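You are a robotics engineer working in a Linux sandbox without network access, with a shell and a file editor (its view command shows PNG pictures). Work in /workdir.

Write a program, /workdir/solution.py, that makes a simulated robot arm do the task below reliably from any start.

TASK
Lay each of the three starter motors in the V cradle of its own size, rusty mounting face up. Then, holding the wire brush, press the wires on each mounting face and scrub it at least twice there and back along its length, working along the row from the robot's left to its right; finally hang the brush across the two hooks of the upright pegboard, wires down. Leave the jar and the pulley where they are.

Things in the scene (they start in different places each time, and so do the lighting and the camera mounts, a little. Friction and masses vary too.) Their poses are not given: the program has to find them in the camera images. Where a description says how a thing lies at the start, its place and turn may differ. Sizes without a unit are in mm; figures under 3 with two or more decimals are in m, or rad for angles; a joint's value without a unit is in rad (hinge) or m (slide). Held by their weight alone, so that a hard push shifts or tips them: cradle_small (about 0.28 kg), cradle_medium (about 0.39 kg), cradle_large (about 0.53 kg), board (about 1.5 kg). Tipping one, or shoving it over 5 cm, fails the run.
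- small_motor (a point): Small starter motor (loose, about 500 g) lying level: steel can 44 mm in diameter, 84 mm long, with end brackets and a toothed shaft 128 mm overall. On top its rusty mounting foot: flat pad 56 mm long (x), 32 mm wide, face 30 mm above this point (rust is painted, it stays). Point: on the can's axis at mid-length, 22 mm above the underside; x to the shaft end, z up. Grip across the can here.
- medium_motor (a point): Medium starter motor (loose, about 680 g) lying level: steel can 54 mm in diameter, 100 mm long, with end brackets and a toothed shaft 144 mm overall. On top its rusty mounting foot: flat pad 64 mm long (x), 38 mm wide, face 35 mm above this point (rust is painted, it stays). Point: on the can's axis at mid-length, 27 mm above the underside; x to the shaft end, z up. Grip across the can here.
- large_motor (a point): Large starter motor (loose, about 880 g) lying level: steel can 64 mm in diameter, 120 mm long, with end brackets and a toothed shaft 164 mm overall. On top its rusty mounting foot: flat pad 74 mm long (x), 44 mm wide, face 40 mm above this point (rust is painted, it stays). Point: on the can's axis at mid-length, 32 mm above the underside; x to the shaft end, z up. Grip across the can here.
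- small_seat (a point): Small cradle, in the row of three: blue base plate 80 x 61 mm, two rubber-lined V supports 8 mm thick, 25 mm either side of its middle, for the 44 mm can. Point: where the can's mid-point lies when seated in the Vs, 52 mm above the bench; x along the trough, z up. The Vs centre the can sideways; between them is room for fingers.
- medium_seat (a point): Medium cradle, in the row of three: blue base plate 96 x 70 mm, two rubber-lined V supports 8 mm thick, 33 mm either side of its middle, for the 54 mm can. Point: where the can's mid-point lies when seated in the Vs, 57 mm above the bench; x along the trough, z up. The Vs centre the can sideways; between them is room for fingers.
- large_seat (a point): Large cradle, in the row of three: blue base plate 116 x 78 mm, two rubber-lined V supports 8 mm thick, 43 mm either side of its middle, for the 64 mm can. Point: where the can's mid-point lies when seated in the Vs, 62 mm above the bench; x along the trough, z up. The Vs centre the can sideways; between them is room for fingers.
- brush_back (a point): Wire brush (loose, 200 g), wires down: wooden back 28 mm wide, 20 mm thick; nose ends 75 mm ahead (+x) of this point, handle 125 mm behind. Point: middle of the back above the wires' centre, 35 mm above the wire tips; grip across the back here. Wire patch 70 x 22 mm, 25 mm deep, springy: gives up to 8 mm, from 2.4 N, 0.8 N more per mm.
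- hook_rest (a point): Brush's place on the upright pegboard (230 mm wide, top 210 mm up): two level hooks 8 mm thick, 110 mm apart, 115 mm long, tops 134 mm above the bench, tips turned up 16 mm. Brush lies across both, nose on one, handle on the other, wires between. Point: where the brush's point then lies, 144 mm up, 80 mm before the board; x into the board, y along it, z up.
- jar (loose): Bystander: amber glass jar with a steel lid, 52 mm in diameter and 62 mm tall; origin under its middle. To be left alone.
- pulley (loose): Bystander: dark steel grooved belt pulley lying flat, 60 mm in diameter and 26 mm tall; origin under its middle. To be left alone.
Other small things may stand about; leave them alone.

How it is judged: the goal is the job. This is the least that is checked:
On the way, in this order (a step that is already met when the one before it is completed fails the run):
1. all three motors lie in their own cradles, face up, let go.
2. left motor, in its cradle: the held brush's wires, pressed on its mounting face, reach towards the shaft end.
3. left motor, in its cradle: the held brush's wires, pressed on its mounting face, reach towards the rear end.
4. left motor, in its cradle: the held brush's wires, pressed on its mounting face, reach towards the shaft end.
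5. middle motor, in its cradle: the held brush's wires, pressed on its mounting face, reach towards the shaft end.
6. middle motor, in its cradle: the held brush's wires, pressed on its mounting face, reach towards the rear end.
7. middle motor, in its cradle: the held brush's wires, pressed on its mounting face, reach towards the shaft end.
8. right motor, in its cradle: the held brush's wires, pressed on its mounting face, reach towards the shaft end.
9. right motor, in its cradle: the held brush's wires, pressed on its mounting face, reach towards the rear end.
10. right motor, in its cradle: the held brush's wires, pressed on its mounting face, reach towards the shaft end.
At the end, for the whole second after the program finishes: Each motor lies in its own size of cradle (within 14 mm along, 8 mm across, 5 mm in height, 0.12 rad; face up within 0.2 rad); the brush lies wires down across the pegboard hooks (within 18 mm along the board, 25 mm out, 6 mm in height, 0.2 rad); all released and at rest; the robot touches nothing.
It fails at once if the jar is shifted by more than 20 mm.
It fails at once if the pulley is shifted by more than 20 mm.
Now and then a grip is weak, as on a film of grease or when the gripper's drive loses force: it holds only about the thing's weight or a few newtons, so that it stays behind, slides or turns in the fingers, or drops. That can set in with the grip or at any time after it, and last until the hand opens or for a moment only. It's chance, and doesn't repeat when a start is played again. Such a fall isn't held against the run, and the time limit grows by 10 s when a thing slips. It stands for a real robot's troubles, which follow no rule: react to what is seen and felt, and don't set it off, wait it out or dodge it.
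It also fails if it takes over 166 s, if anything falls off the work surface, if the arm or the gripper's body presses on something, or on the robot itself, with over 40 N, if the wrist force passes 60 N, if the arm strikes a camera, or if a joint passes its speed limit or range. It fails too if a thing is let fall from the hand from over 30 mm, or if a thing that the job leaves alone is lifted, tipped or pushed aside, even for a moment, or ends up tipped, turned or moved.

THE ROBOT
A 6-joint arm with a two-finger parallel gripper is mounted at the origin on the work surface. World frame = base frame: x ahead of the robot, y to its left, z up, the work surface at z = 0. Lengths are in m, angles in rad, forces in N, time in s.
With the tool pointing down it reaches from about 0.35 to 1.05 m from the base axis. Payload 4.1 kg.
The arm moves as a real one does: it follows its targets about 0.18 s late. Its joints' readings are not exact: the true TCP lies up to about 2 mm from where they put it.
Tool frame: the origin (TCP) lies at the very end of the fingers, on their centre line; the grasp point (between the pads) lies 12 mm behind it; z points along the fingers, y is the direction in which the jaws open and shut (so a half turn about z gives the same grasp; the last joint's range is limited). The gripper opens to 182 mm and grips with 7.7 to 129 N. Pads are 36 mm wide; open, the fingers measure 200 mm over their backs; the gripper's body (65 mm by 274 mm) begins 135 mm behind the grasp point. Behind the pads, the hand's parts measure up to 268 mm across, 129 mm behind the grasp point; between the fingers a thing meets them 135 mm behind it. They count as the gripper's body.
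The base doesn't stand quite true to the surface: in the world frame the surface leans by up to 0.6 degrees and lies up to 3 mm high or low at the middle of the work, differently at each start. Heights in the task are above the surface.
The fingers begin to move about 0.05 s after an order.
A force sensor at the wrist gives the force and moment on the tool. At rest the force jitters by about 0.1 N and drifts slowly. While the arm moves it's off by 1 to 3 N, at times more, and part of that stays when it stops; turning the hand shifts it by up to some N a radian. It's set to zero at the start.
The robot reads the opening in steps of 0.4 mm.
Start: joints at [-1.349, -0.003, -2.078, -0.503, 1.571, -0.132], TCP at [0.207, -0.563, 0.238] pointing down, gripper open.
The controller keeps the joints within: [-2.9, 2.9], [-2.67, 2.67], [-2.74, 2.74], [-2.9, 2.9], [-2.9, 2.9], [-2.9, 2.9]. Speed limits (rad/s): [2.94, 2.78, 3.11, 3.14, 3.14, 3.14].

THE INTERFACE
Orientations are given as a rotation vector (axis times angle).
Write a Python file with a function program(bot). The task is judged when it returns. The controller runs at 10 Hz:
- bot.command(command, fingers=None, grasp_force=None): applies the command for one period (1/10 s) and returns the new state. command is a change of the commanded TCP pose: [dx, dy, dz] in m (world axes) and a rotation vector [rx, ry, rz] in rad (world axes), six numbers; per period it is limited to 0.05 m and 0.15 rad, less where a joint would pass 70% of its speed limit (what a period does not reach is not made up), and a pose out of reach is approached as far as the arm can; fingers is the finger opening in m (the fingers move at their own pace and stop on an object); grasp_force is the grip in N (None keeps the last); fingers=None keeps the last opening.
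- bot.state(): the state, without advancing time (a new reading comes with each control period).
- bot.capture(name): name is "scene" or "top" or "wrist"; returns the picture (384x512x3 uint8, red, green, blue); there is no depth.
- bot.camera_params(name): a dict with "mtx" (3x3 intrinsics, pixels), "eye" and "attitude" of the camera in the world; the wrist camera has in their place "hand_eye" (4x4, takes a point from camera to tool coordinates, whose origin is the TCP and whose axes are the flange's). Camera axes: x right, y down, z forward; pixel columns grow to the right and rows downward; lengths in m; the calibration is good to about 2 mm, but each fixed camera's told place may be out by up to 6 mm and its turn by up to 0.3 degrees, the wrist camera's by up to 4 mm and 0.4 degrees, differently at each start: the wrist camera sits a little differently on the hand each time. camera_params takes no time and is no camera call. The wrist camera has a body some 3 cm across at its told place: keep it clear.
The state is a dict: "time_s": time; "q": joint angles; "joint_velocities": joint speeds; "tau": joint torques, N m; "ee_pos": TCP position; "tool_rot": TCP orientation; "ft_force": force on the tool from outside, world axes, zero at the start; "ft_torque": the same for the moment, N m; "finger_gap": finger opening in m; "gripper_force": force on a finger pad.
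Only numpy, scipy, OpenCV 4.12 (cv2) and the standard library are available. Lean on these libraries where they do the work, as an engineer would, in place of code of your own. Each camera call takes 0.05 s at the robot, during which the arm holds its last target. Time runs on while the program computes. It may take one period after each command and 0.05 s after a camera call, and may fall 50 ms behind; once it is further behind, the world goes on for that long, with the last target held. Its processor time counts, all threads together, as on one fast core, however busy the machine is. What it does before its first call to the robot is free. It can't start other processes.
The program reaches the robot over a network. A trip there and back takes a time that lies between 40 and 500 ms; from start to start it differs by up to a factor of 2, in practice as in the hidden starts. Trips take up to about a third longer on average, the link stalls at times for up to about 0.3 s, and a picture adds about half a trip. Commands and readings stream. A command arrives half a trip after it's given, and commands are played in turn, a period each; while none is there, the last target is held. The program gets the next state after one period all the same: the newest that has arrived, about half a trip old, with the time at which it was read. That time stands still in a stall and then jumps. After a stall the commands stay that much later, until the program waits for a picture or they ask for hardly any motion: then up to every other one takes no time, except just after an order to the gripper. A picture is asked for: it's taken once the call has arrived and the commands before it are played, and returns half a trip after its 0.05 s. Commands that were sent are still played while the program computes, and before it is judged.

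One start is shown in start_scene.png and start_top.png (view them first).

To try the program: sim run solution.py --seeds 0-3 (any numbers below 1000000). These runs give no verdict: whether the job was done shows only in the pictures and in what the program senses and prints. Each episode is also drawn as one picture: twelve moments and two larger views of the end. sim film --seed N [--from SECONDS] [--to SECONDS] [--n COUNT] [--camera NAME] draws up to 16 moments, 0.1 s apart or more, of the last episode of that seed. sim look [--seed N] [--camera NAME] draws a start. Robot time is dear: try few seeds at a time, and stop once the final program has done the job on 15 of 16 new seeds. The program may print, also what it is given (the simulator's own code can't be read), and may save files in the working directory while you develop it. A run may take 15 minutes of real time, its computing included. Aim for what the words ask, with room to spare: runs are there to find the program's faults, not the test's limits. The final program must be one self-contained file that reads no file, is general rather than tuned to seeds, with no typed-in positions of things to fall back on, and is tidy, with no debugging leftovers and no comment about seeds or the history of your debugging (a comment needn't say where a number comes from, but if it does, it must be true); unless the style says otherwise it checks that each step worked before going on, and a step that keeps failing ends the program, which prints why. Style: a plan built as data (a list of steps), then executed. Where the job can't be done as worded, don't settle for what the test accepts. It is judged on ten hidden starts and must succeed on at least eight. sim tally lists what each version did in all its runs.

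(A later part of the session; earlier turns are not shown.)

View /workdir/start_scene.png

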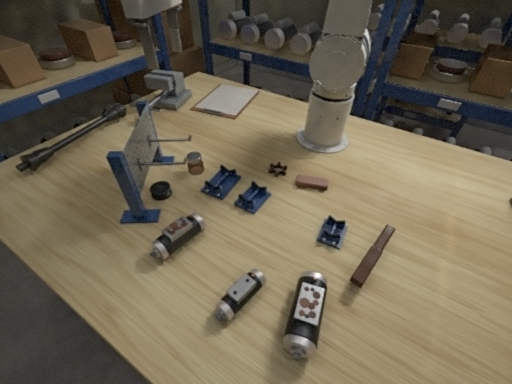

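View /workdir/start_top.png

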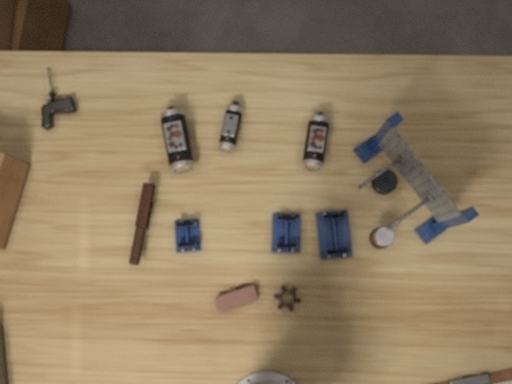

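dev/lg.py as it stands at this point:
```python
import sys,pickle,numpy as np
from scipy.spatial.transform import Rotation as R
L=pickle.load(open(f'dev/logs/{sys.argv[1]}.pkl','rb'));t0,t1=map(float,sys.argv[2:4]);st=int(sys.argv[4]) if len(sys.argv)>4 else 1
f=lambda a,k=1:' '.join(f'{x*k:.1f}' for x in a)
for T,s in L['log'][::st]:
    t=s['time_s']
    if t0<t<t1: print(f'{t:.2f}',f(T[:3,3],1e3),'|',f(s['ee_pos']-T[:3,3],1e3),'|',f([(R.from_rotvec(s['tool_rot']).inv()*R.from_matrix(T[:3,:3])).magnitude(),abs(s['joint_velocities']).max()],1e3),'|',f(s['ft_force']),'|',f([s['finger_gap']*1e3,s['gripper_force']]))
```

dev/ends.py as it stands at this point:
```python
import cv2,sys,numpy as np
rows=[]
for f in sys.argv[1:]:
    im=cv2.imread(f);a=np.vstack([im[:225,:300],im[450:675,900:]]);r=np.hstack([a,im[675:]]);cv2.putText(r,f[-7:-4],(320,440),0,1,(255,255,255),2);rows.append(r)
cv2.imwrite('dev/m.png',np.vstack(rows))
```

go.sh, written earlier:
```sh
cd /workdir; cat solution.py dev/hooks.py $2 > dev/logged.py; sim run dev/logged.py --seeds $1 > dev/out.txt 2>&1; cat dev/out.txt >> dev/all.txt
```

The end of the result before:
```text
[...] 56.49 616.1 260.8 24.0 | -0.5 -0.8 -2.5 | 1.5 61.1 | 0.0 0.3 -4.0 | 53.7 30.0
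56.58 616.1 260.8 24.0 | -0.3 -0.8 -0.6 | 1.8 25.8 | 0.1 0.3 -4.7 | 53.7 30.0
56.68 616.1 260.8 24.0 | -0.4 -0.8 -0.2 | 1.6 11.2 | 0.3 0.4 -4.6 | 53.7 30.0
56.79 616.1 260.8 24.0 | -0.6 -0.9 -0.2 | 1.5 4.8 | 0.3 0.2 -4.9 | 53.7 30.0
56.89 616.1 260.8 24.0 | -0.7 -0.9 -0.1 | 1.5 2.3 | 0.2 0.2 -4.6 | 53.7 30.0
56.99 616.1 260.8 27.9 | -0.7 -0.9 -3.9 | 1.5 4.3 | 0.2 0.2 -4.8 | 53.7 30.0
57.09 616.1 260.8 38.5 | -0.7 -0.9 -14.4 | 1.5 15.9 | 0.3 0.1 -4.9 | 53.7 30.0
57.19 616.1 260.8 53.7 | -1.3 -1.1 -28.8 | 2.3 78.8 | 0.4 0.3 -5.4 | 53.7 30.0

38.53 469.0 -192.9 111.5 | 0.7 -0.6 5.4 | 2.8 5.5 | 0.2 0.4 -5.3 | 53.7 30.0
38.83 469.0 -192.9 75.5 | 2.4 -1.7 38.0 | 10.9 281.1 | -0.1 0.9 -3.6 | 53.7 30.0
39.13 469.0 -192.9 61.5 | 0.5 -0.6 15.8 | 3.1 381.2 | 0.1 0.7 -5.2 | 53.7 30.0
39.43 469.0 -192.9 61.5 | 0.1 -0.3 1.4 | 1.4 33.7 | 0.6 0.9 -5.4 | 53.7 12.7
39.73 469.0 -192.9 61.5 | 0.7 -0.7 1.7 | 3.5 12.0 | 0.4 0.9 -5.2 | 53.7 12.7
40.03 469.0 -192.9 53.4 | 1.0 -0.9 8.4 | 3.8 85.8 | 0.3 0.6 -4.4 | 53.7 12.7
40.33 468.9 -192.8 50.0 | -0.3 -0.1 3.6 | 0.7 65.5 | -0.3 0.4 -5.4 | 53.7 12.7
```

```bash
cd /workdir && cat > dev/lift.py <<'E'

_lf=Job.lift
def _lift(s):
    n=s.load.thing.name;print('  .empty',s.empty_force,s.held_gap)
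    try: _lf(s)
    except StepFailed as e: print('LIFTFAIL',e)
    if 'medium' in n: raise KeyError
Job.lift=_lift
_p2=program
def program(bot):
    try: _p2(bot)
    except KeyError: pass
E
bash dev/go.sh 305 dev/lift.py; grep -E 'seed|empty|LIFT' dev/out.txt; python3 dev/lg.py 77919 32.2 37
```

```text
seed 305: ran (38.06 s, 2.03 s of it while the program computed)
    18.8   .empty 0.09778580769931976 0.0438
    34.9   .empty 0.36346837528406273 0.053654999999999994
seed 305 drawn, picture: /workdir/pics/film_45_305.png
32.24 654.8 235.6 130.0 | -42.3 -6.9 1.2 | 20.7 453.6 | -0.1 0.0 -0.0 | 65.0 0.0
32.34 660.7 236.7 130.0 | -30.6 -2.9 0.9 | 19.4 447.2 | -0.6 0.4 0.6 | 65.0 0.0
32.43 660.7 236.7 130.0 | -16.3 1.3 0.5 | 16.6 348.4 | 0.9 0.2 -0.6 | 65.0 0.0
32.54 660.7 236.7 130.0 | -6.1 4.6 0.1 | 13.6 150.2 | 0.8 0.8 -0.2 | 65.0 0.0
32.63 660.7 236.7 130.0 | -2.9 3.9 0.0 | 9.6 39.1 | 0.6 0.7 -0.1 | 65.0 0.0
32.74 660.7 236.7 130.0 | -1.6 1.8 0.3 | 5.4 29.1 | -0.1 0.5 0.4 | 65.0 0.0
32.84 660.7 236.7 130.0 | -1.0 0.5 0.5 | 3.0 22.3 | -0.4 0.7 0.1 | 65.0 0.0
32.94 660.7 236.7 130.0 | -0.4 -0.2 0.7 | 2.0 10.3 | 0.3 0.5 0.4 | 65.0 0.0
33.04 660.7 236.7 130.0 | -0.1 -0.5 0.9 | 1.9 5.0 | 0.3 0.7 0.4 | 65.0 0.0
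33.14 660.7 236.7 130.0 | 0.1 -0.5 1.0 | 1.9 3.0 | 0.2 0.6 0.2 | 65.0 0.0
33.24 660.7 236.7 126.8 | 0.1 -0.5 4.3 | 1.9 2.6 | 0.0 0.6 0.2 | 65.0 0.0
33.34 660.7 236.7 117.9 | 0.1 -0.5 12.9 | 1.7 13.6 | -0.2 0.4 0.5 | 65.0 0.0
33.44 660.7 236.7 104.9 | -0.5 -0.6 23.2 | 2.2 77.8 | -1.0 0.2 -0.3 | 65.0 0.0
33.54 660.7 236.7 89.2 | 3.0 0.2 35.2 | 4.8 250.6 | 0.4 -0.1 1.0 | 65.0 0.0
33.64 660.7 236.7 72.0 | 5.1 0.6 42.8 | 9.1 310.1 | 0.6 0.9 1.0 | 65.0 0.0
33.74 660.7 236.7 54.8 | 3.2 0.2 43.5 | 5.0 349.7 | -0.8 0.2 0.0 | 65.0 0.0
33.84 660.7 236.7 39.1 | 2.6 0.0 42.2 | 3.2 380.2 | 0.4 0.8 0.2 | 65.0 0.0
33.93 660.7 236.7 26.1 | 2.5 0.0 39.5 | 2.7 375.4 | 1.0 1.1 0.6 | 65.0 0.0
34.04 660.7 236.7 17.2 | 2.1 -0.0 30.5 | 1.6 332.2 | 0.1 0.2 -0.1 | 65.0 0.0
34.14 660.7 236.7 14.0 | 1.7 -0.2 19.3 | 0.8 278.9 | 0.4 1.0 0.2 | 65.0 0.0
34.24 660.7 236.7 14.0 | 0.8 -0.3 8.4 | 0.9 177.1 | 0.5 0.5 -0.8 | 65.0 0.0
34.34 660.7 236.7 14.0 | 0.1 -0.5 2.5 | 1.3 82.0 | 0.5 0.8 -0.5 | 65.0 0.0
34.44 660.7 236.7 14.0 | 0.3 -0.5 1.3 | 0.8 33.9 | 0.3 0.6 -0.4 | 65.0 0.0
34.54 660.7 236.7 14.0 | 0.7 -0.4 1.6 | 2.4 6.9 | 0.4 0.5 0.3 | 65.0 0.0
34.64 660.7 236.7 14.0 | 0.7 -0.4 1.6 | 2.6 3.6 | 0.2 0.9 0.2 | 65.0 0.0
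34.74 660.7 236.7 14.0 | 0.6 -0.4 1.5 | 2.5 2.7 | 0.2 0.7 0.3 | 54.8 0.0
34.84 660.7 236.7 14.0 | 0.6 -0.4 1.5 | 2.6 3.5 | 0.9 0.6 0.3 | 53.7 30.0
34.94 660.7 236.7 14.0 | 0.6 -0.4 1.5 | 2.7 3.3 | 1.1 0.7 0.1 | 53.7 30.0
35.04 660.7 236.7 16.6 | 0.6 -0.4 -1.1 | 2.8 7.5 | -3.5 -0.3 9.5 | 53.7 30.0
35.14 660.7 236.7 21.4 | 0.7 -0.4 -5.9 | 3.1 2.2 | -3.9 -0.3 10.4 | 53.7 30.0
35.24 660.7 236.7 24.0 | 0.7 -0.4 -8.5 | 3.1 1.6 | -3.8 -0.2 10.5 | 53.7 30.0
35.34 660.7 236.7 24.0 | 0.4 -0.4 -8.3 | 2.4 73.8 | 1.2 1.0 -5.0 | 53.7 30.0
35.44 660.7 236.7 24.0 | -1.0 -0.7 -6.5 | 1.9 81.0 | -0.1 1.0 -5.9 | 53.7 30.0
35.54 660.7 236.7 24.0 | -0.6 -0.6 -2.7 | 0.6 57.1 | 0.5 0.6 -5.1 | 53.7 30.0
35.64 660.7 236.7 24.0 | -0.3 -0.6 -0.7 | 1.2 21.6 | 0.5 0.7 -5.1 | 53.7 30.0
35.74 660.7 236.7 24.0 | -0.5 -0.6 -0.2 | 0.9 11.1 | 0.3 0.9 -5.3 | 53.7 30.0
35.84 660.7 236.7 24.0 | -0.6 -0.7 -0.2 | 0.7 5.2 | 0.3 0.6 -5.2 | 53.7 30.0
35.94 660.7 236.7 24.0 | -0.7 -0.7 -0.1 | 0.6 3.4 | 0.1 0.9 -5.3 | 53.7 30.0
36.04 660.7 236.7 28.6 | -0.7 -0.7 -4.6 | 0.6 4.8 | 0.2 0.7 -5.3 | 53.7 30.0
36.14 660.7 236.7 40.6 | -0.7 -0.7 -16.5 | 0.6 20.4 | 0.4 0.5 -5.6 | 53.7 30.0
36.24 660.7 236.7 56.9 | -1.4 -0.8 -31.6 | 2.1 96.4 | 0.5 0.6 -5.9 | 53.7 30.0
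36.34 660.7 236.7 74.7 | -2.8 -1.2 -44.1 | 5.1 222.0 | 0.4 0.5 -7.0 | 53.7 30.0
36.44 660.7 236.7 91.1 | -4.4 -1.5 -49.4 | 7.5 322.2 | -1.4 0.3 -6.9 | 53.7 30.0
36.54 660.7 236.7 103.0 | -4.1 -1.4 -45.0 | 6.0 360.9 | -0.5 0.9 -5.6 | 53.7 30.0
36.64 660.7 236.7 107.6 | -3.1 -1.2 -31.9 | 3.3 361.7 | 0.6 0.0 -4.7 | 53.7 30.0
```

```bash
cd /workdir && md5sum solution.py && sim run solution.py --seeds 400-403 2>&1 | grep -v ': done$' | tee dev/final2.txt; python3 dev/ends.py pics/film_*_40[0-3].png
```

View /workdir/dev/m.png

```text
f2e0f0a954383c48f0588c4805d47c87  solution.py
seed 400: ran (123.68 s, 2.3 s of it while the program computed)
  peaks (forces smoothed over 0.04 s; joint_speed as a share of its limit): {'wrist_N': 23.1, 'joint_speed': 0.46}
  printed:
    The job is done.
seed 401: ran (142.58 s, 2.12 s of it while the program computed)
  peaks (forces smoothed over 0.04 s; joint_speed as a share of its limit): {'wrist_N': 21.36, 'joint_speed': 0.46}
  printed:
    scrub the large motor: try 1 failed: the wires did not stay pressed
    The job is done.
seed 402: ran (126.07 s, 2.3 s of it while the program computed)
  peaks (forces smoothed over 0.04 s; joint_speed as a share of its limit): {'wrist_N': 24.32, 'joint_speed': 0.46}
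  printed:
    seat the medium motor: try 1 failed: the medium motor did not come up with the hand
    The job is done.
seed 403: ran (117.59 s, 3.02 s of it while the program computed)
  peaks (forces smoothed over 0.04 s; joint_speed as a share of its limit): {'wrist_N': 19.2, 'joint_speed': 0.45}
  printed:
    The job is done.
seed 400 drawn, picture: /workdir/pics/film_49_400.png
seed 401 drawn, picture: /workdir/pics/film_49_401.png
seed 402 drawn, picture: /workdir/pics/film_49_402.png
seed 403 drawn, picture: /workdir/pics/film_49_403.png
4 run
```

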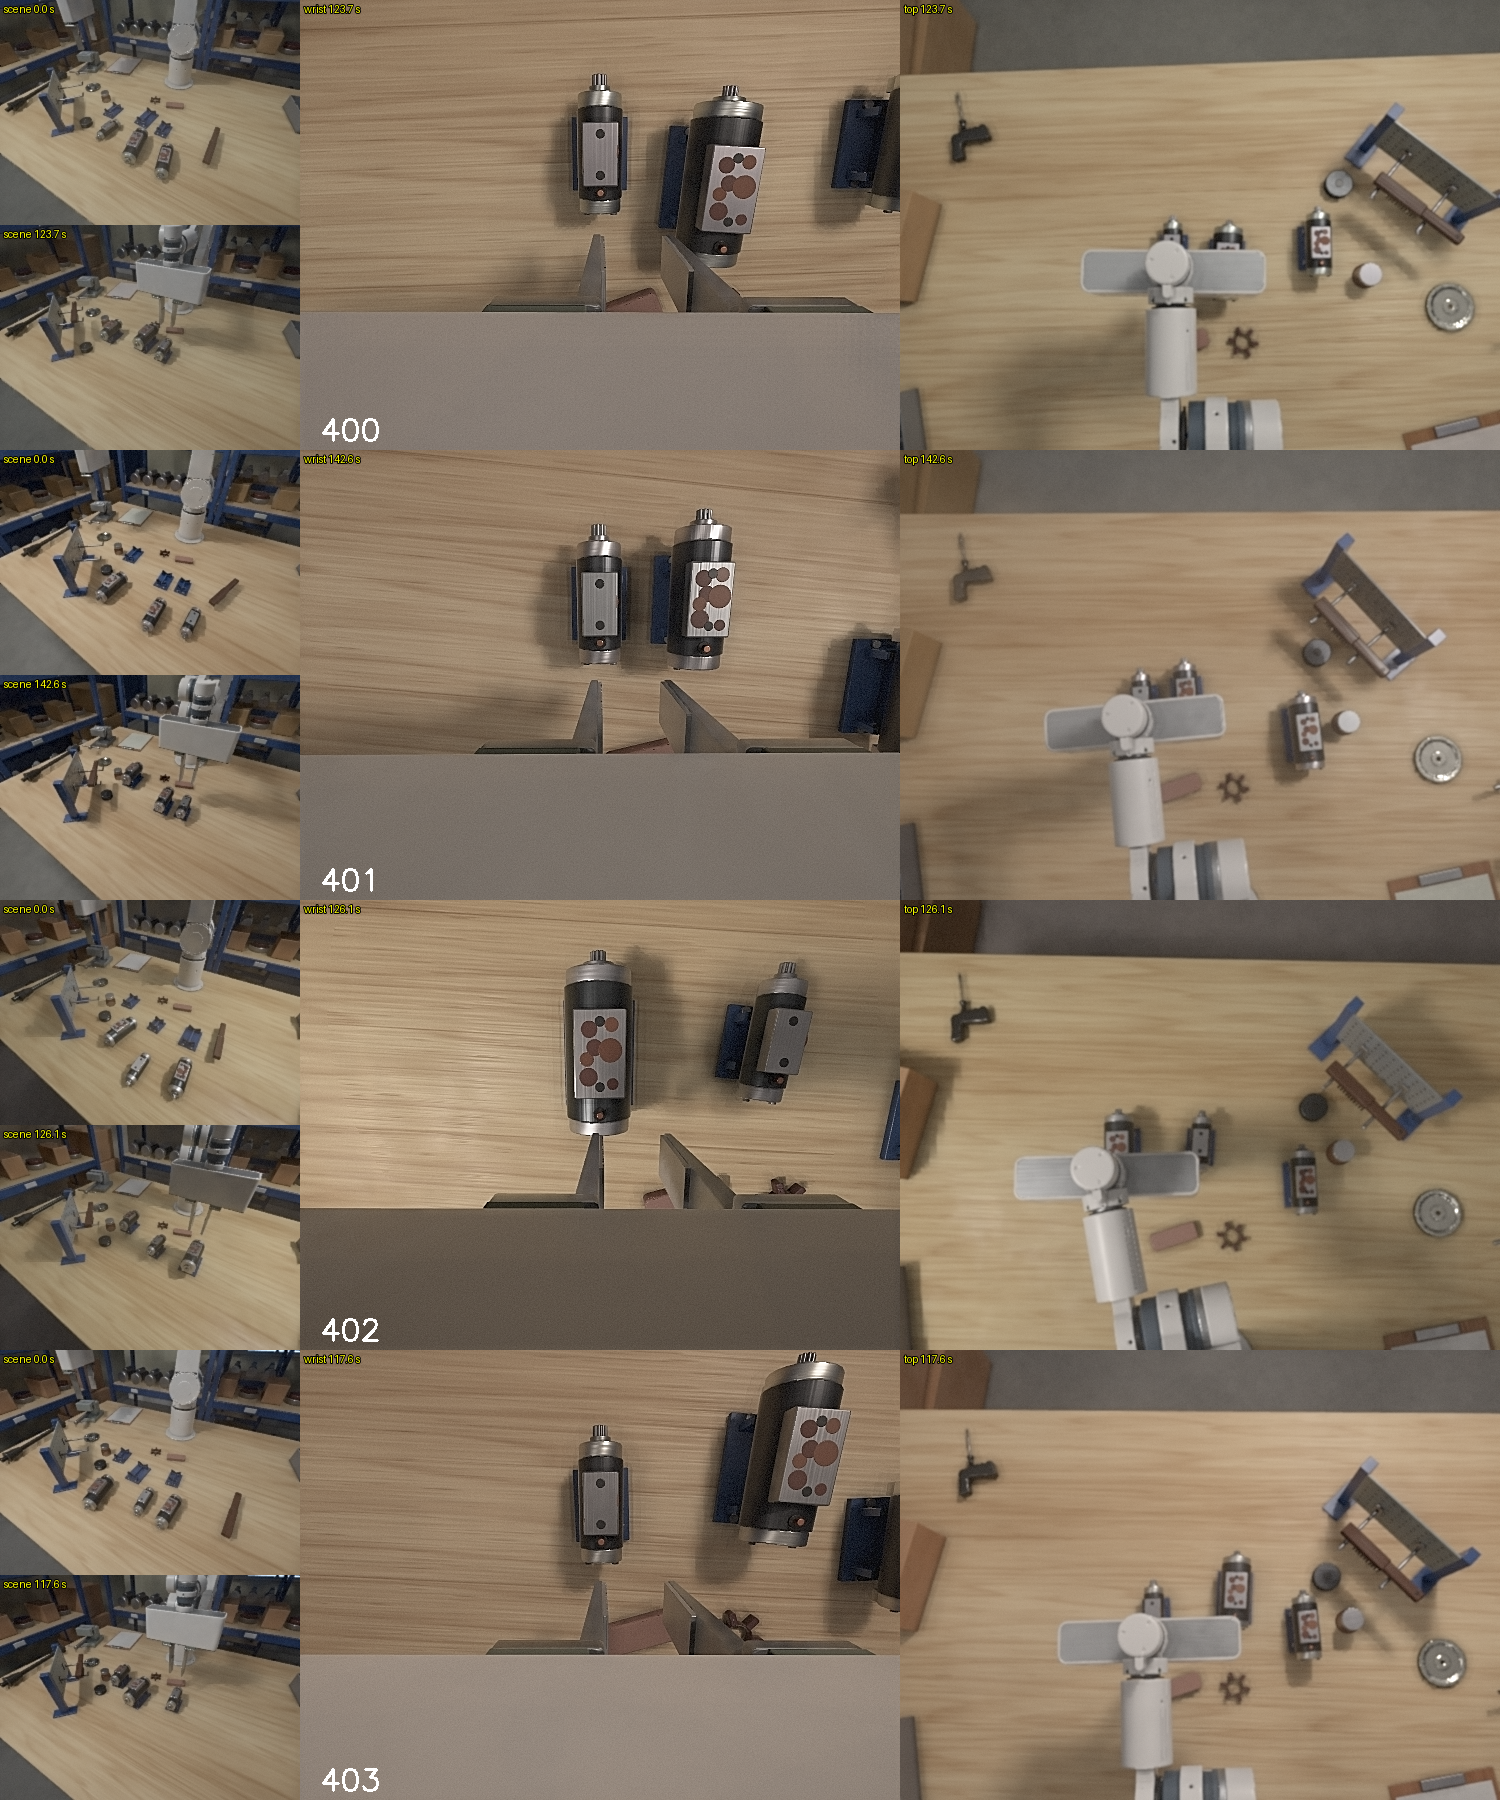

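```bash
cd /workdir && sim film --seed 401 --from 98 --to 113 --n 16 --camera wrist; sim film --seed 401 --n 2 --camera top; python3 -c "
import cv2,glob
for f in glob.glob('pics/part_*_401.png'): print(f,cv2.imread(f).shape)"
```

```text
picture: /workdir/pics/part_3_401.png
picture: /workdir/pics/part_4_401.png
pics/part_3_401.png (900, 1200, 3)
pics/part_4_401.png (450, 1200, 3)
```

View /workdir/pics/part_3_401.png

View /workdir/pics/part_4_401.png

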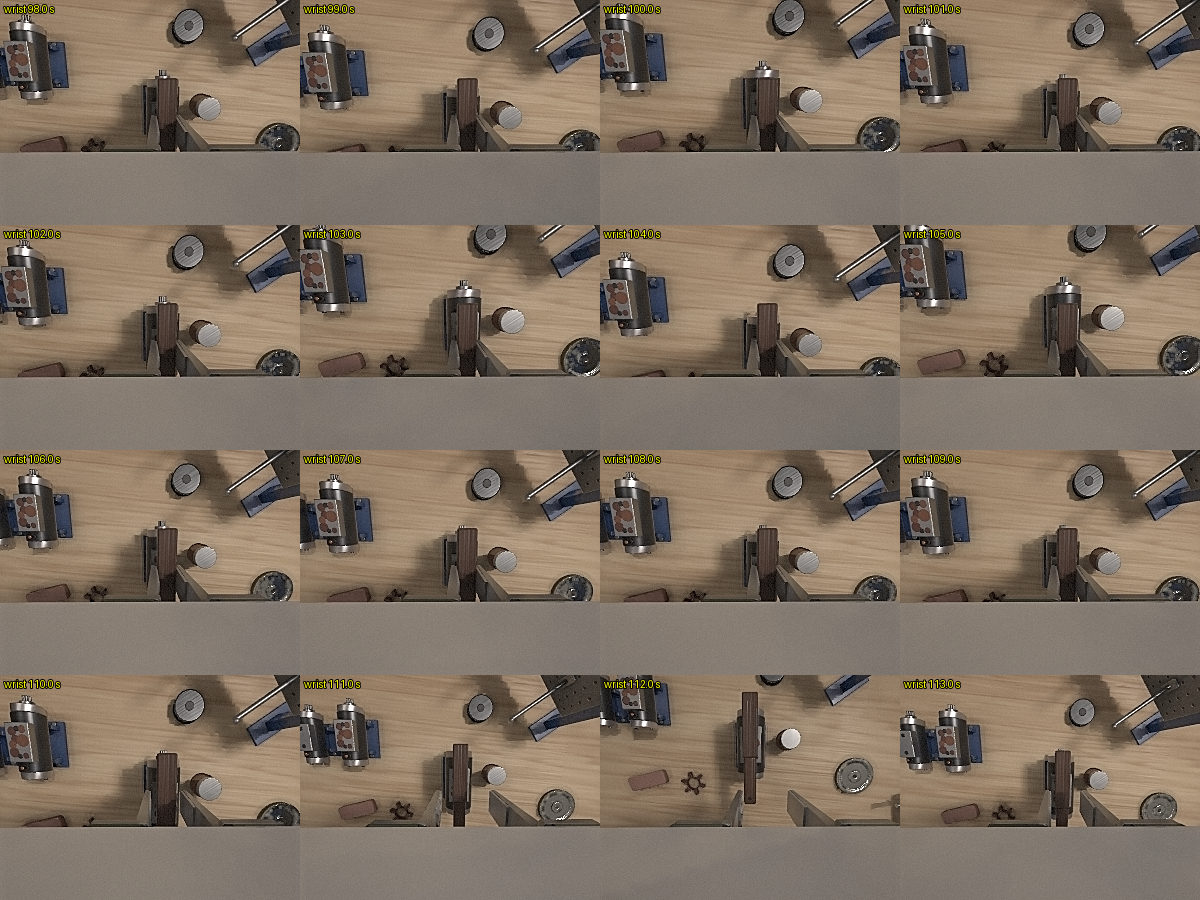

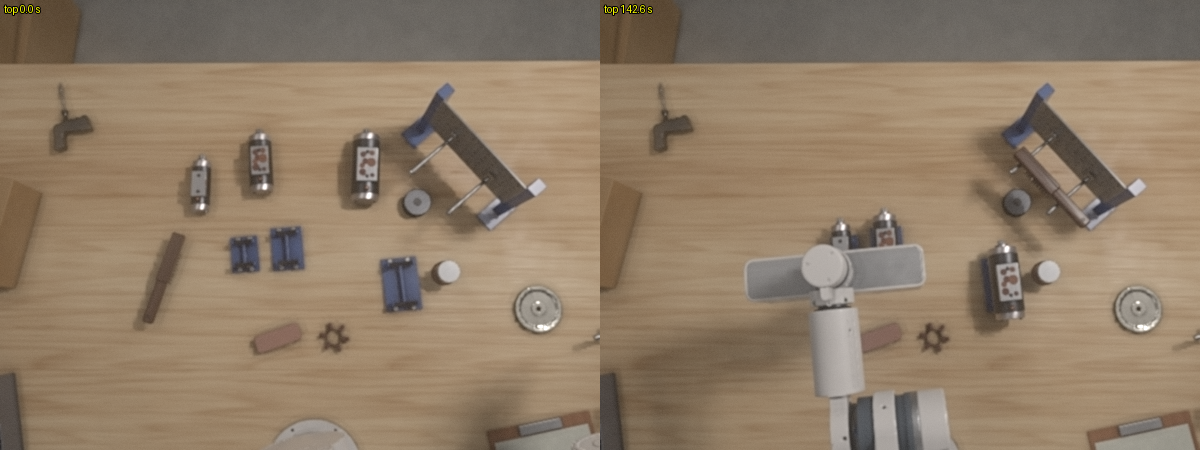

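```bash
cd /workdir && python3 - <<'E'
import pickle,glob,numpy as np,collections
G=collections.Counter()
for f in sorted(glob.glob('dev/logs/*.pkl')):
    L=pickle.load(open(f,'rb'))['log']
    T=np.array([T[:3,3] for T,s in L]);P=np.array([s['ee_pos'] for _,s in L]);F=np.array([s['ft_force'][2] for _,s in L]);g=np.array([s['finger_gap'] for _,s in L]);t=np.array([s['time_s'] for _,s in L])
    on=(abs(g-.028)<.002)&(F>.8)
    e=np.nonzero(np.diff(np.r_[0,on,0]))[0].reshape(-1,2);out=[]
    for a,b in e:
        if b-a<60: continue
        x=T[a:b,0];c,A=(x.max()+x.min())/2,np.ptp(x)/2;al=(P[a:b,0]-c)/A;fr=np.diff(t[a-1:b])>0
        s=np.sign(al)*(abs(al)>.75);s=s[fr]
        k=np.nonzero(np.diff(np.r_[0,abs(s),0]))[0].reshape(-1,2)
        out.append(''.join(str(y-x) for x,y in k)+f'({np.diff(t[a:b]).max():.1f})')
    print(f[9:],*out)
E
sim film --seed 401 --from 99.2 --to 105.2 --n 16 --camera wrist
```

View /workdir/pics/part_5_401.png

```text
14684.pkl 555555(0.2) 565555(0.1) 555555(0.1)
20510.pkl 655665(0.1) 566665(0.1) 555555(0.1)
22046.pkl 566666(0.1) 655565(0.2) 655555(0.2)
29425.pkl 656565(0.2) 555555(0.1) 566666(0.1)
29650.pkl
3038.pkl 555555(0.2) 565565(0.3) 555555(0.1)
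39324.pkl 566666(0.1) 555555(0.1)
39595.pkl 555555(0.1) 555555(0.1) 565555(0.3)
41379.pkl 555555(0.2) 555555(0.1) 555555(0.1)
42244.pkl 556666(0.1) 566666(0.2) 555555(0.1)
4723.pkl 666666(0.1) 565665(0.2) 356665(0.1) 566665(0.1)
57279.pkl 555555(0.2) 555555(0.1) 565645(0.3)
77919.pkl
97689.pkl
picture: /workdir/pics/part_5_401.png
```

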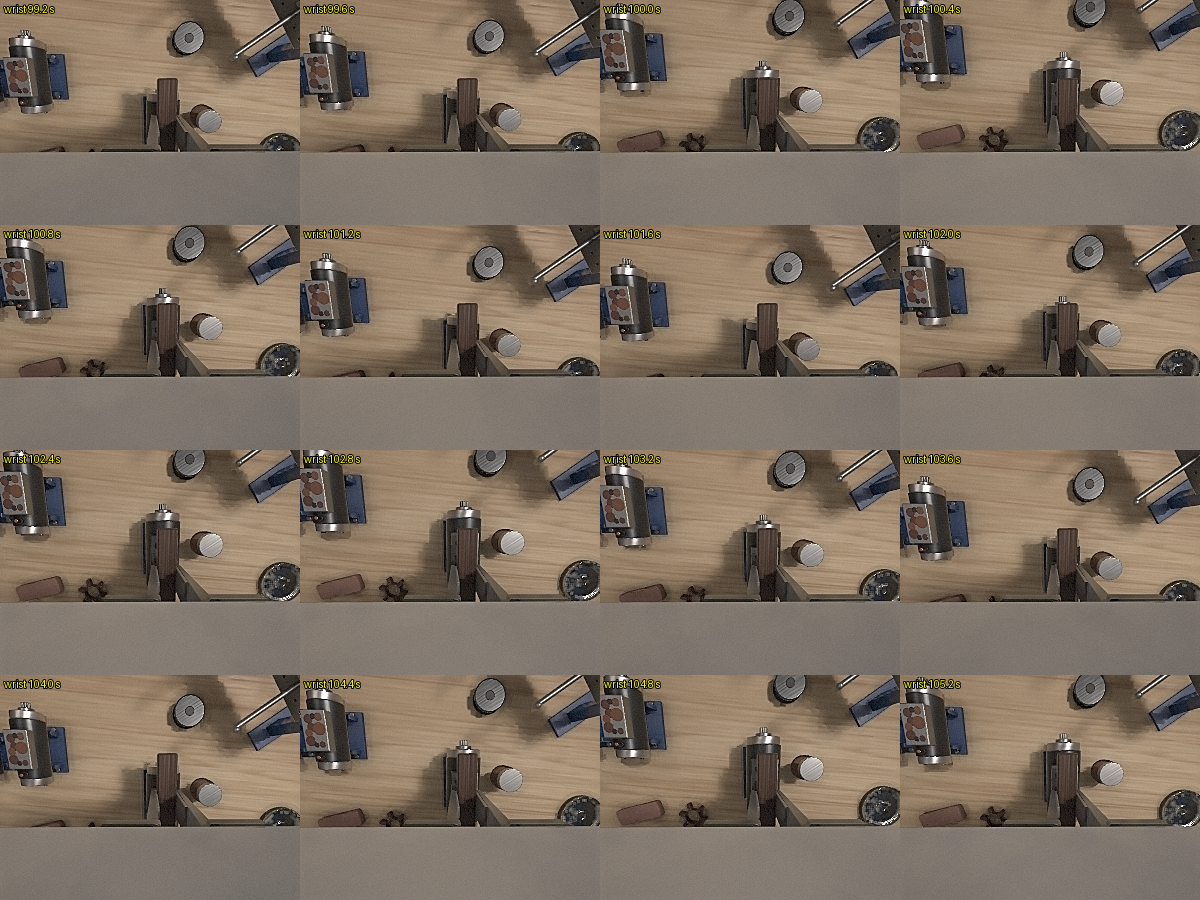

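```bash
cd /workdir && cp pics/part_4_401.png dev/top_401.png; bash dev/go.sh 401; grep -E 'seed|LOG|nose|rub|lower|fail|peaks|job' dev/out.txt
```

```text
seed 401: ran (137.77 s, 2.32 s of it while the program computed)
  peaks (forces smoothed over 0.04 s; joint_speed as a share of its limit): {'wrist_N': 20.47, 'joint_speed': 0.46}
     LOG dev/logs/15614.pkl
    24.9   .lower True [ 0.3 -0.3 -0.1] [-4.6 -2.6  3. ]
    38.6   .lower True [ 0.3 -0.8 -0.4] [-3.8 -0.5  3.3]
    57.8   .lower True [-0.1 -0.8 -0. ] [-4.8  2.5  4.9]
    70.3   .nose 0.98 [58.4  0.5 -8.4]
    74.2   .lower True [ 0.5 -0.5 -1.2] [-1.  -1.6  1.5]
    75.0   .rub False [-1.4  0.1  4.7] [-23.4  20.2]
    76.1   .nose 0.84 [58.7  1.  -6.7]
    79.4   .lower True [-0.6 -0.7 -4.8] [-1.3 -1.4  1.1]
    80.5 scrub the small motor: try 1 failed: the wires did not stay pressed
    87.5   .nose 0.82 [58.6  0.9 -1.6]
    90.6   .lower True [ 0.4 -0.1 -0. ] [-1.  -1.4  1.2]
    97.5   .rub True [4.5 5.6 6.3] [-22.4  22.8]
    98.4   .nose 0.81 [58.5  1.1  1.9]
    98.4 scrub the small motor: done
    102.3   .lower True [ 0.4 -0.5 -0.6] [-1.3 -1.2  1.3]
    109.2   .rub True [3.8 5.4 6.7] [-26.7  27.2]
    110.3   .nose 0.97 [58.5  0.8 -5.7]
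    110.3 scrub the medium motor: done
    114.7   .lower True [ 0.5 -0.6 -2.3] [-1.  -0.7  1.7]
    121.6   .rub True [3.5 5.5 8.2] [-30.9  31.3]
    122.5   .nose 0.9 [58.8  0.8 -7.4]
    122.5 scrub the large motor: done
    129.0   .lower True [ 0.5 -0.3 -2.7] [-1.  -1.1  1.4]
    136.4 The job is done.
seed 401 drawn, picture: /workdir/pics/film_50_401.png
```

```bash
cd /workdir && python3 dev/lg.py 15614 73.6 75.8; echo; python3 dev/lg.py 15614 78.4 79.6; echo; python3 dev/lg.py 15614 114.4 121.8
```

```text
73.65 453.4 150.5 105.3 | 0.1 -0.5 2.2 | 1.5 23.2 | -0.3 -1.0 -2.0 | 27.7 30.0
73.75 453.4 150.5 104.7 | 0.1 -0.5 2.2 | 1.5 23.8 | -0.2 -1.2 -1.9 | 27.7 30.0
73.85 453.4 150.5 104.1 | 0.1 -0.5 2.2 | 1.5 27.6 | -0.3 -1.4 -2.0 | 27.7 30.0
73.95 453.4 150.5 103.5 | 0.1 -0.5 2.2 | 1.5 23.3 | -0.6 -1.3 -2.1 | 27.7 30.0
74.05 453.4 150.5 102.9 | 0.1 -0.5 2.2 | 1.5 24.0 | -0.3 -1.2 -1.6 | 27.7 30.0
74.15 453.4 150.5 102.3 | 0.1 -0.5 2.2 | 1.6 31.4 | -0.4 -1.7 -0.4 | 27.7 30.0
74.25 453.4 150.5 101.7 | 0.5 -0.5 2.5 | 2.3 24.4 | -1.0 -1.6 1.5 | 27.7 30.0
74.35 454.5 150.6 102.0 | -0.7 -0.5 1.6 | 2.3 24.1 | -0.7 -1.3 1.5 | 27.7 30.0
74.45 457.8 150.8 102.0 | -4.0 -0.8 1.0 | 2.0 18.3 | -0.7 -1.6 2.2 | 27.7 30.0
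74.55 462.5 151.2 102.0 | -8.9 -1.2 0.1 | 0.5 34.3 | 0.4 -1.2 2.6 | 27.7 30.0
74.65 467.7 151.6 102.0 | -15.2 -1.5 -2.3 | 4.7 77.5 | -1.3 -1.6 1.5 | 27.7 30.0
74.75 472.4 152.0 102.0 | -17.0 -1.6 -3.1 | 6.5 127.0 | -2.4 -0.8 1.4 | 27.7 30.0
74.85 475.7 152.2 102.1 | -13.0 -1.6 -1.7 | 3.2 148.0 | -0.2 -1.0 -1.9 | 27.7 30.0
74.95 476.8 152.3 102.1 | -7.7 -1.2 -0.7 | 1.0 111.9 | -0.1 -1.3 -1.8 | 27.7 30.0
75.05 475.9 152.2 100.2 | -2.3 -0.7 1.9 | 1.0 69.8 | -0.2 -1.1 -2.4 | 27.7 30.0
75.15 473.5 152.1 102.3 | 2.2 -0.2 -0.0 | 1.3 31.0 | 0.0 -1.0 -1.6 | 27.7 30.0
75.25 467.9 151.6 107.3 | 7.6 0.2 -5.8 | 0.6 4.5 | -0.7 -1.2 -1.9 | 27.7 30.0
75.35 461.3 151.1 113.3 | 14.7 0.7 -10.8 | 1.7 84.4 | -0.5 -0.8 -3.4 | 27.7 30.0
75.45 455.7 150.7 118.3 | 19.6 1.1 -10.1 | 7.4 264.2 | 0.4 -0.9 -2.8 | 27.7 30.0
75.55 453.4 150.5 120.4 | 15.2 0.2 -6.7 | 7.1 330.7 | 0.0 -0.9 -2.3 | 27.7 30.0
75.65 453.4 150.5 120.4 | 8.3 -0.8 -1.6 | 7.2 258.9 | -0.5 -1.5 -2.0 | 27.7 30.0
75.75 453.4 150.5 120.4 | 4.3 -1.4 1.6 | 7.7 111.0 | -1.0 -1.6 -1.5 | 27.7 30.0

78.41 462.5 151.3 104.3 | -0.1 -0.4 2.2 | 1.5 23.1 | -0.0 -1.0 -2.1 | 28.1 8.0
78.51 462.7 151.3 103.7 | -0.1 -0.4 2.2 | 1.5 24.3 | -0.5 -1.1 -2.1 | 28.1 8.0
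78.61 462.7 151.3 103.1 | -0.1 -0.3 2.2 | 1.5 20.3 | -0.3 -1.1 -2.1 | 28.1 8.0
78.70 462.8 151.3 102.5 | -0.1 -0.3 2.2 | 1.5 22.3 | -0.2 -1.4 -2.1 | 28.1 8.0
78.81 462.9 151.3 101.9 | -0.0 -0.4 2.2 | 1.4 31.8 | -0.6 -0.8 -2.2 | 28.1 8.0
78.91 462.9 151.3 101.3 | 0.1 -0.8 2.2 | 1.8 23.7 | -0.2 -0.8 -1.9 | 28.1 8.0
79.01 462.9 151.3 100.7 | 0.1 -0.8 2.2 | 1.8 23.1 | -0.6 -1.3 -1.9 | 28.1 8.0
79.11 462.9 151.3 100.1 | 0.1 -0.8 2.2 | 1.8 19.6 | -0.4 -1.0 -1.8 | 28.1 8.0
79.21 462.9 151.3 99.5 | 0.2 -0.8 2.2 | 1.8 24.0 | -0.5 -1.3 -2.0 | 28.1 8.0
79.31 462.9 151.3 98.9 | 0.2 -0.8 2.2 | 1.8 24.0 | -1.0 -1.3 -2.1 | 28.1 8.0
79.41 462.9 151.3 98.3 | 0.3 -0.7 2.3 | 2.1 29.1 | -1.3 -1.4 1.1 | 28.1 8.0
79.51 462.9 151.3 99.3 | 0.5 -0.7 0.9 | 2.4 22.3 | -1.2 -1.6 1.4 | 28.1 8.0

114.47 384.8 -194.1 121.8 | 0.2 -0.4 2.2 | 1.7 29.2 | -0.9 -1.1 -2.1 | 27.7 30.0
114.57 384.8 -194.1 121.2 | 0.3 -0.5 2.3 | 2.0 31.7 | -1.2 -1.0 1.0 | 27.7 30.0
114.67 384.8 -194.1 120.6 | 0.5 -0.6 2.5 | 2.4 24.1 | -1.0 -0.7 1.7 | 27.7 30.0
114.77 386.3 -194.0 121.0 | -1.1 -0.7 1.6 | 2.4 27.0 | -1.1 -1.2 2.1 | 27.7 30.0
114.87 390.6 -193.6 121.0 | -5.4 -1.1 1.0 | 2.2 20.0 | -0.7 -0.9 2.4 | 27.7 30.0
114.97 396.8 -193.1 121.0 | -11.6 -1.6 0.1 | 1.3 43.4 | 0.3 -1.6 3.3 | 27.7 30.0
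115.07 403.7 -192.5 121.0 | -18.8 -1.9 -2.2 | 4.9 103.1 | -0.3 -1.1 4.5 | 27.7 30.0
115.17 409.9 -192.0 121.0 | -21.5 -2.4 -3.2 | 9.8 150.2 | -3.0 -1.4 5.0 | 27.7 30.0
115.27 414.2 -191.6 121.1 | -17.8 -2.8 -2.1 | 7.1 159.6 | -1.8 -1.4 5.4 | 27.7 30.0
115.37 415.8 -191.5 121.1 | -12.6 -2.2 -1.9 | 6.2 140.9 | -1.7 -1.8 4.5 | 27.7 30.0
115.47 414.5 -191.6 119.2 | -5.3 -1.2 0.7 | 4.2 89.8 | -1.5 -1.2 4.3 | 27.7 30.0
115.57 410.9 -191.9 119.2 | 2.3 -0.3 1.4 | 1.8 40.5 | -1.3 -1.0 3.4 | 27.7 30.0
115.67 405.1 -192.4 119.2 | 9.3 0.2 1.4 | 1.4 24.5 | -1.8 -0.9 2.8 | 27.7 30.0
115.77 397.7 -193.0 119.2 | 17.0 0.6 1.8 | 2.5 24.5 | -1.8 -0.6 1.7 | 27.7 30.0
115.87 389.2 -193.8 119.2 | 23.7 2.1 2.6 | 7.5 137.0 | 1.3 -0.9 3.0 | 27.7 30.0
115.97 380.4 -194.5 119.0 | 25.7 2.7 2.8 | 10.2 203.8 | 0.2 -0.6 2.0 | 27.7 30.0
116.07 371.9 -195.2 118.9 | 25.2 1.9 3.1 | 10.1 221.9 | 0.6 -0.9 2.2 | 27.7 30.0
116.17 364.5 -195.9 118.7 | 22.5 1.4 2.6 | 6.9 222.0 | -0.4 -1.3 2.7 | 27.7 30.0
116.27 358.7 -196.4 118.6 | 18.9 0.7 2.3 | 5.2 212.5 | 0.3 -1.1 2.9 | 27.7 30.0
116.37 355.1 -196.7 118.5 | 14.3 0.2 2.0 | 4.3 185.6 | -0.0 -1.1 3.2 | 27.7 30.0
116.47 353.8 -196.8 118.4 | 8.8 -0.3 1.7 | 3.7 144.0 | 0.2 -1.0 3.9 | 27.7 30.0
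116.57 355.1 -196.7 121.1 | 2.9 -0.7 -1.2 | 3.4 90.4 | 0.1 -1.0 4.3 | 27.7 30.0
116.67 358.7 -196.4 121.1 | -3.4 -1.1 -1.4 | 2.6 58.8 | 0.5 -1.0 3.7 | 27.7 30.0
116.77 364.5 -195.9 121.1 | -10.1 -1.0 -1.2 | 1.6 32.9 | 0.7 -1.7 4.3 | 27.7 30.0
116.87 371.9 -195.2 121.1 | -17.9 -1.4 -1.6 | 2.3 30.1 | 0.0 -1.2 4.0 | 27.7 30.0
116.97 380.4 -194.5 121.1 | -23.9 -2.2 -1.9 | 8.3 153.1 | -2.9 -1.1 4.4 | 27.7 30.0
117.07 389.2 -193.8 121.1 | -25.6 -2.2 -1.9 | 9.8 217.4 | -2.2 -1.6 4.6 | 27.7 30.0
117.17 397.7 -193.0 121.1 | -24.1 -2.5 -0.9 | 6.0 233.3 | -1.4 -1.1 3.5 | 27.7 30.0
117.27 405.1 -192.4 121.1 | -21.8 -2.0 -0.5 | 3.8 226.7 | -1.8 -1.5 3.0 | 27.7 30.0
117.37 410.9 -191.9 121.0 | -18.4 -1.5 -0.2 | 2.5 206.1 | -1.6 -1.3 2.3 | 27.7 30.0
117.47 414.5 -191.6 121.0 | -13.8 -1.1 0.2 | 1.9 168.5 | -1.4 -1.0 2.8 | 27.7 30.0
117.57 415.8 -191.5 120.9 | -8.4 -0.7 0.4 | 1.7 131.3 | -1.7 -1.3 2.6 | 27.7 30.0
117.67 414.5 -191.6 118.4 | -2.4 -0.2 2.9 | 1.6 82.3 | -1.0 -1.3 2.4 | 27.7 30.0
117.77 410.9 -191.9 118.4 | 3.8 0.2 2.9 | 1.8 48.1 | -1.2 -0.9 3.0 | 27.7 30.0
117.87 405.1 -192.4 118.4 | 10.5 0.2 2.6 | 3.1 35.6 | -1.7 -0.4 2.8 | 27.7 30.0
117.97 397.7 -193.0 118.4 | 18.4 0.5 3.1 | 4.9 12.8 | -0.5 -1.4 2.6 | 27.7 30.0
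118.06 389.2 -193.8 118.4 | 24.4 2.3 2.7 | 7.7 122.5 | 1.8 -0.4 2.7 | 27.7 30.0
118.17 380.4 -194.5 118.3 | 25.3 2.7 2.4 | 9.2 202.8 | 0.8 -1.0 2.8 | 27.7 30.0
118.27 371.9 -195.2 118.2 | 25.0 1.7 2.9 | 9.7 223.1 | 0.6 -1.3 3.1 | 27.7 30.0
118.37 364.5 -195.9 118.1 | 22.4 1.2 2.5 | 6.9 222.4 | 0.9 -0.9 3.2 | 27.7 30.0
118.47 358.7 -196.4 118.0 | 18.8 0.6 2.1 | 5.2 214.1 | 0.6 -0.7 3.9 | 27.7 30.0
118.57 355.1 -196.7 118.0 | 14.3 0.2 1.8 | 4.3 187.9 | 0.4 -1.0 4.3 | 27.7 30.0
118.67 353.8 -196.8 118.0 | 8.8 -0.3 1.6 | 3.8 146.5 | 0.5 -0.8 4.6 | 27.7 30.0
118.77 355.1 -196.7 120.5 | 2.9 -0.7 -1.1 | 3.4 89.9 | 0.4 -1.3 4.3 | 27.7 30.0
118.87 358.7 -196.4 120.5 | -3.4 -1.1 -1.3 | 2.6 56.4 | 0.5 -1.3 4.4 | 27.7 30.0
118.97 364.5 -195.9 120.5 | -10.1 -1.0 -1.1 | 1.6 35.9 | 0.7 -1.8 4.6 | 27.7 30.0
119.07 371.9 -195.2 120.5 | -17.8 -1.4 -1.5 | 2.2 31.6 | 0.0 -1.6 4.7 | 27.7 30.0
119.17 380.4 -194.5 120.5 | -23.9 -2.2 -2.0 | 8.4 155.2 | -3.0 -1.4 5.3 | 27.7 30.0
119.27 389.2 -193.8 120.6 | -26.1 -2.1 -2.2 | 10.6 211.6 | -2.2 -1.1 5.4 | 27.7 30.0
119.37 397.7 -193.0 120.7 | -25.3 -2.4 -1.6 | 8.1 228.9 | -1.6 -1.3 4.6 | 27.7 30.0
119.47 405.1 -192.4 120.7 | -22.7 -2.2 -1.0 | 5.1 225.1 | -1.2 -1.3 4.3 | 27.7 30.0
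119.57 410.9 -191.9 120.7 | -18.9 -1.7 -0.5 | 3.0 206.9 | -2.0 -1.0 4.1 | 27.7 30.0
119.67 414.5 -191.6 120.7 | -14.1 -1.2 -0.1 | 2.0 171.2 | -1.5 -1.2 3.5 | 27.7 30.0
119.77 415.8 -191.5 120.6 | -8.6 -0.7 0.2 | 1.7 127.1 | -1.6 -1.7 3.4 | 27.7 30.0
119.87 414.5 -191.6 118.1 | -2.5 -0.2 2.9 | 1.6 81.8 | -1.2 -1.4 3.0 | 27.7 30.0
119.97 410.9 -191.9 118.1 | 3.8 0.2 2.9 | 1.8 49.2 | -1.1 -1.3 2.9 | 27.7 30.0
120.07 405.1 -192.4 118.1 | 10.3 -0.0 2.6 | 2.8 36.1 | -1.3 -0.7 3.2 | 27.7 30.0
120.17 397.7 -193.0 118.1 | 18.2 0.3 3.1 | 4.7 14.0 | -0.2 -1.5 3.3 | 27.7 30.0
120.27 389.2 -193.8 118.1 | 23.7 2.1 2.6 | 7.9 130.5 | 1.6 -1.1 3.2 | 27.7 30.0
120.37 380.4 -194.5 118.0 | 25.1 2.4 2.4 | 9.0 201.5 | 0.5 -0.4 3.2 | 27.7 30.0
120.47 371.9 -195.2 117.9 | 24.8 1.4 2.8 | 9.6 224.1 | 0.5 -0.6 3.7 | 27.7 30.0
120.56 364.5 -195.9 117.9 | 23.0 1.0 2.4 | 6.9 223.0 | 0.9 -0.8 4.0 | 27.7 30.0
120.67 358.7 -196.4 117.8 | 18.6 0.4 2.1 | 5.1 212.8 | 0.9 -0.7 3.5 | 27.7 30.0
120.77 355.1 -196.7 117.8 | 14.0 -0.1 1.8 | 4.1 188.3 | 0.6 -1.1 4.1 | 27.7 30.0
120.87 353.8 -196.8 117.8 | 8.6 -0.5 1.5 | 3.6 147.2 | 0.4 -1.0 4.4 | 27.7 30.0
120.97 355.4 -196.7 120.3 | 2.3 -1.0 -1.2 | 3.2 93.3 | 0.6 -0.6 4.9 | 27.7 30.0
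121.07 359.7 -196.3 120.3 | -4.5 -1.4 -1.3 | 2.4 58.3 | 0.3 -1.5 4.5 | 27.7 30.0
121.17 365.9 -195.8 120.3 | -11.7 -1.3 -1.3 | 1.2 29.2 | 0.7 -2.0 5.2 | 27.7 30.0
121.27 372.8 -195.2 120.3 | -18.8 -1.7 -1.7 | 2.5 63.8 | -1.0 -0.6 4.6 | 27.7 30.0
121.37 379.0 -194.6 120.3 | -21.7 -2.3 -2.0 | 8.7 164.9 | -2.3 -1.4 5.2 | 27.7 30.0
121.47 383.3 -194.3 120.4 | -20.2 -1.6 -2.6 | 11.4 181.2 | -2.7 -0.7 5.7 | 27.7 30.0
121.57 384.8 -194.1 120.6 | -15.5 -1.2 -3.0 | 11.7 153.2 | -1.9 -1.4 6.3 | 27.7 30.0
121.66 384.8 -194.1 125.7 | -11.0 -0.7 -8.3 | 12.0 108.1 | -2.0 -0.9 6.5 | 27.7 30.0
121.77 384.8 -194.1 135.3 | -7.6 -0.4 -17.5 | 11.7 46.0 | -1.9 -0.5 4.6 | 27.7 30.0
```

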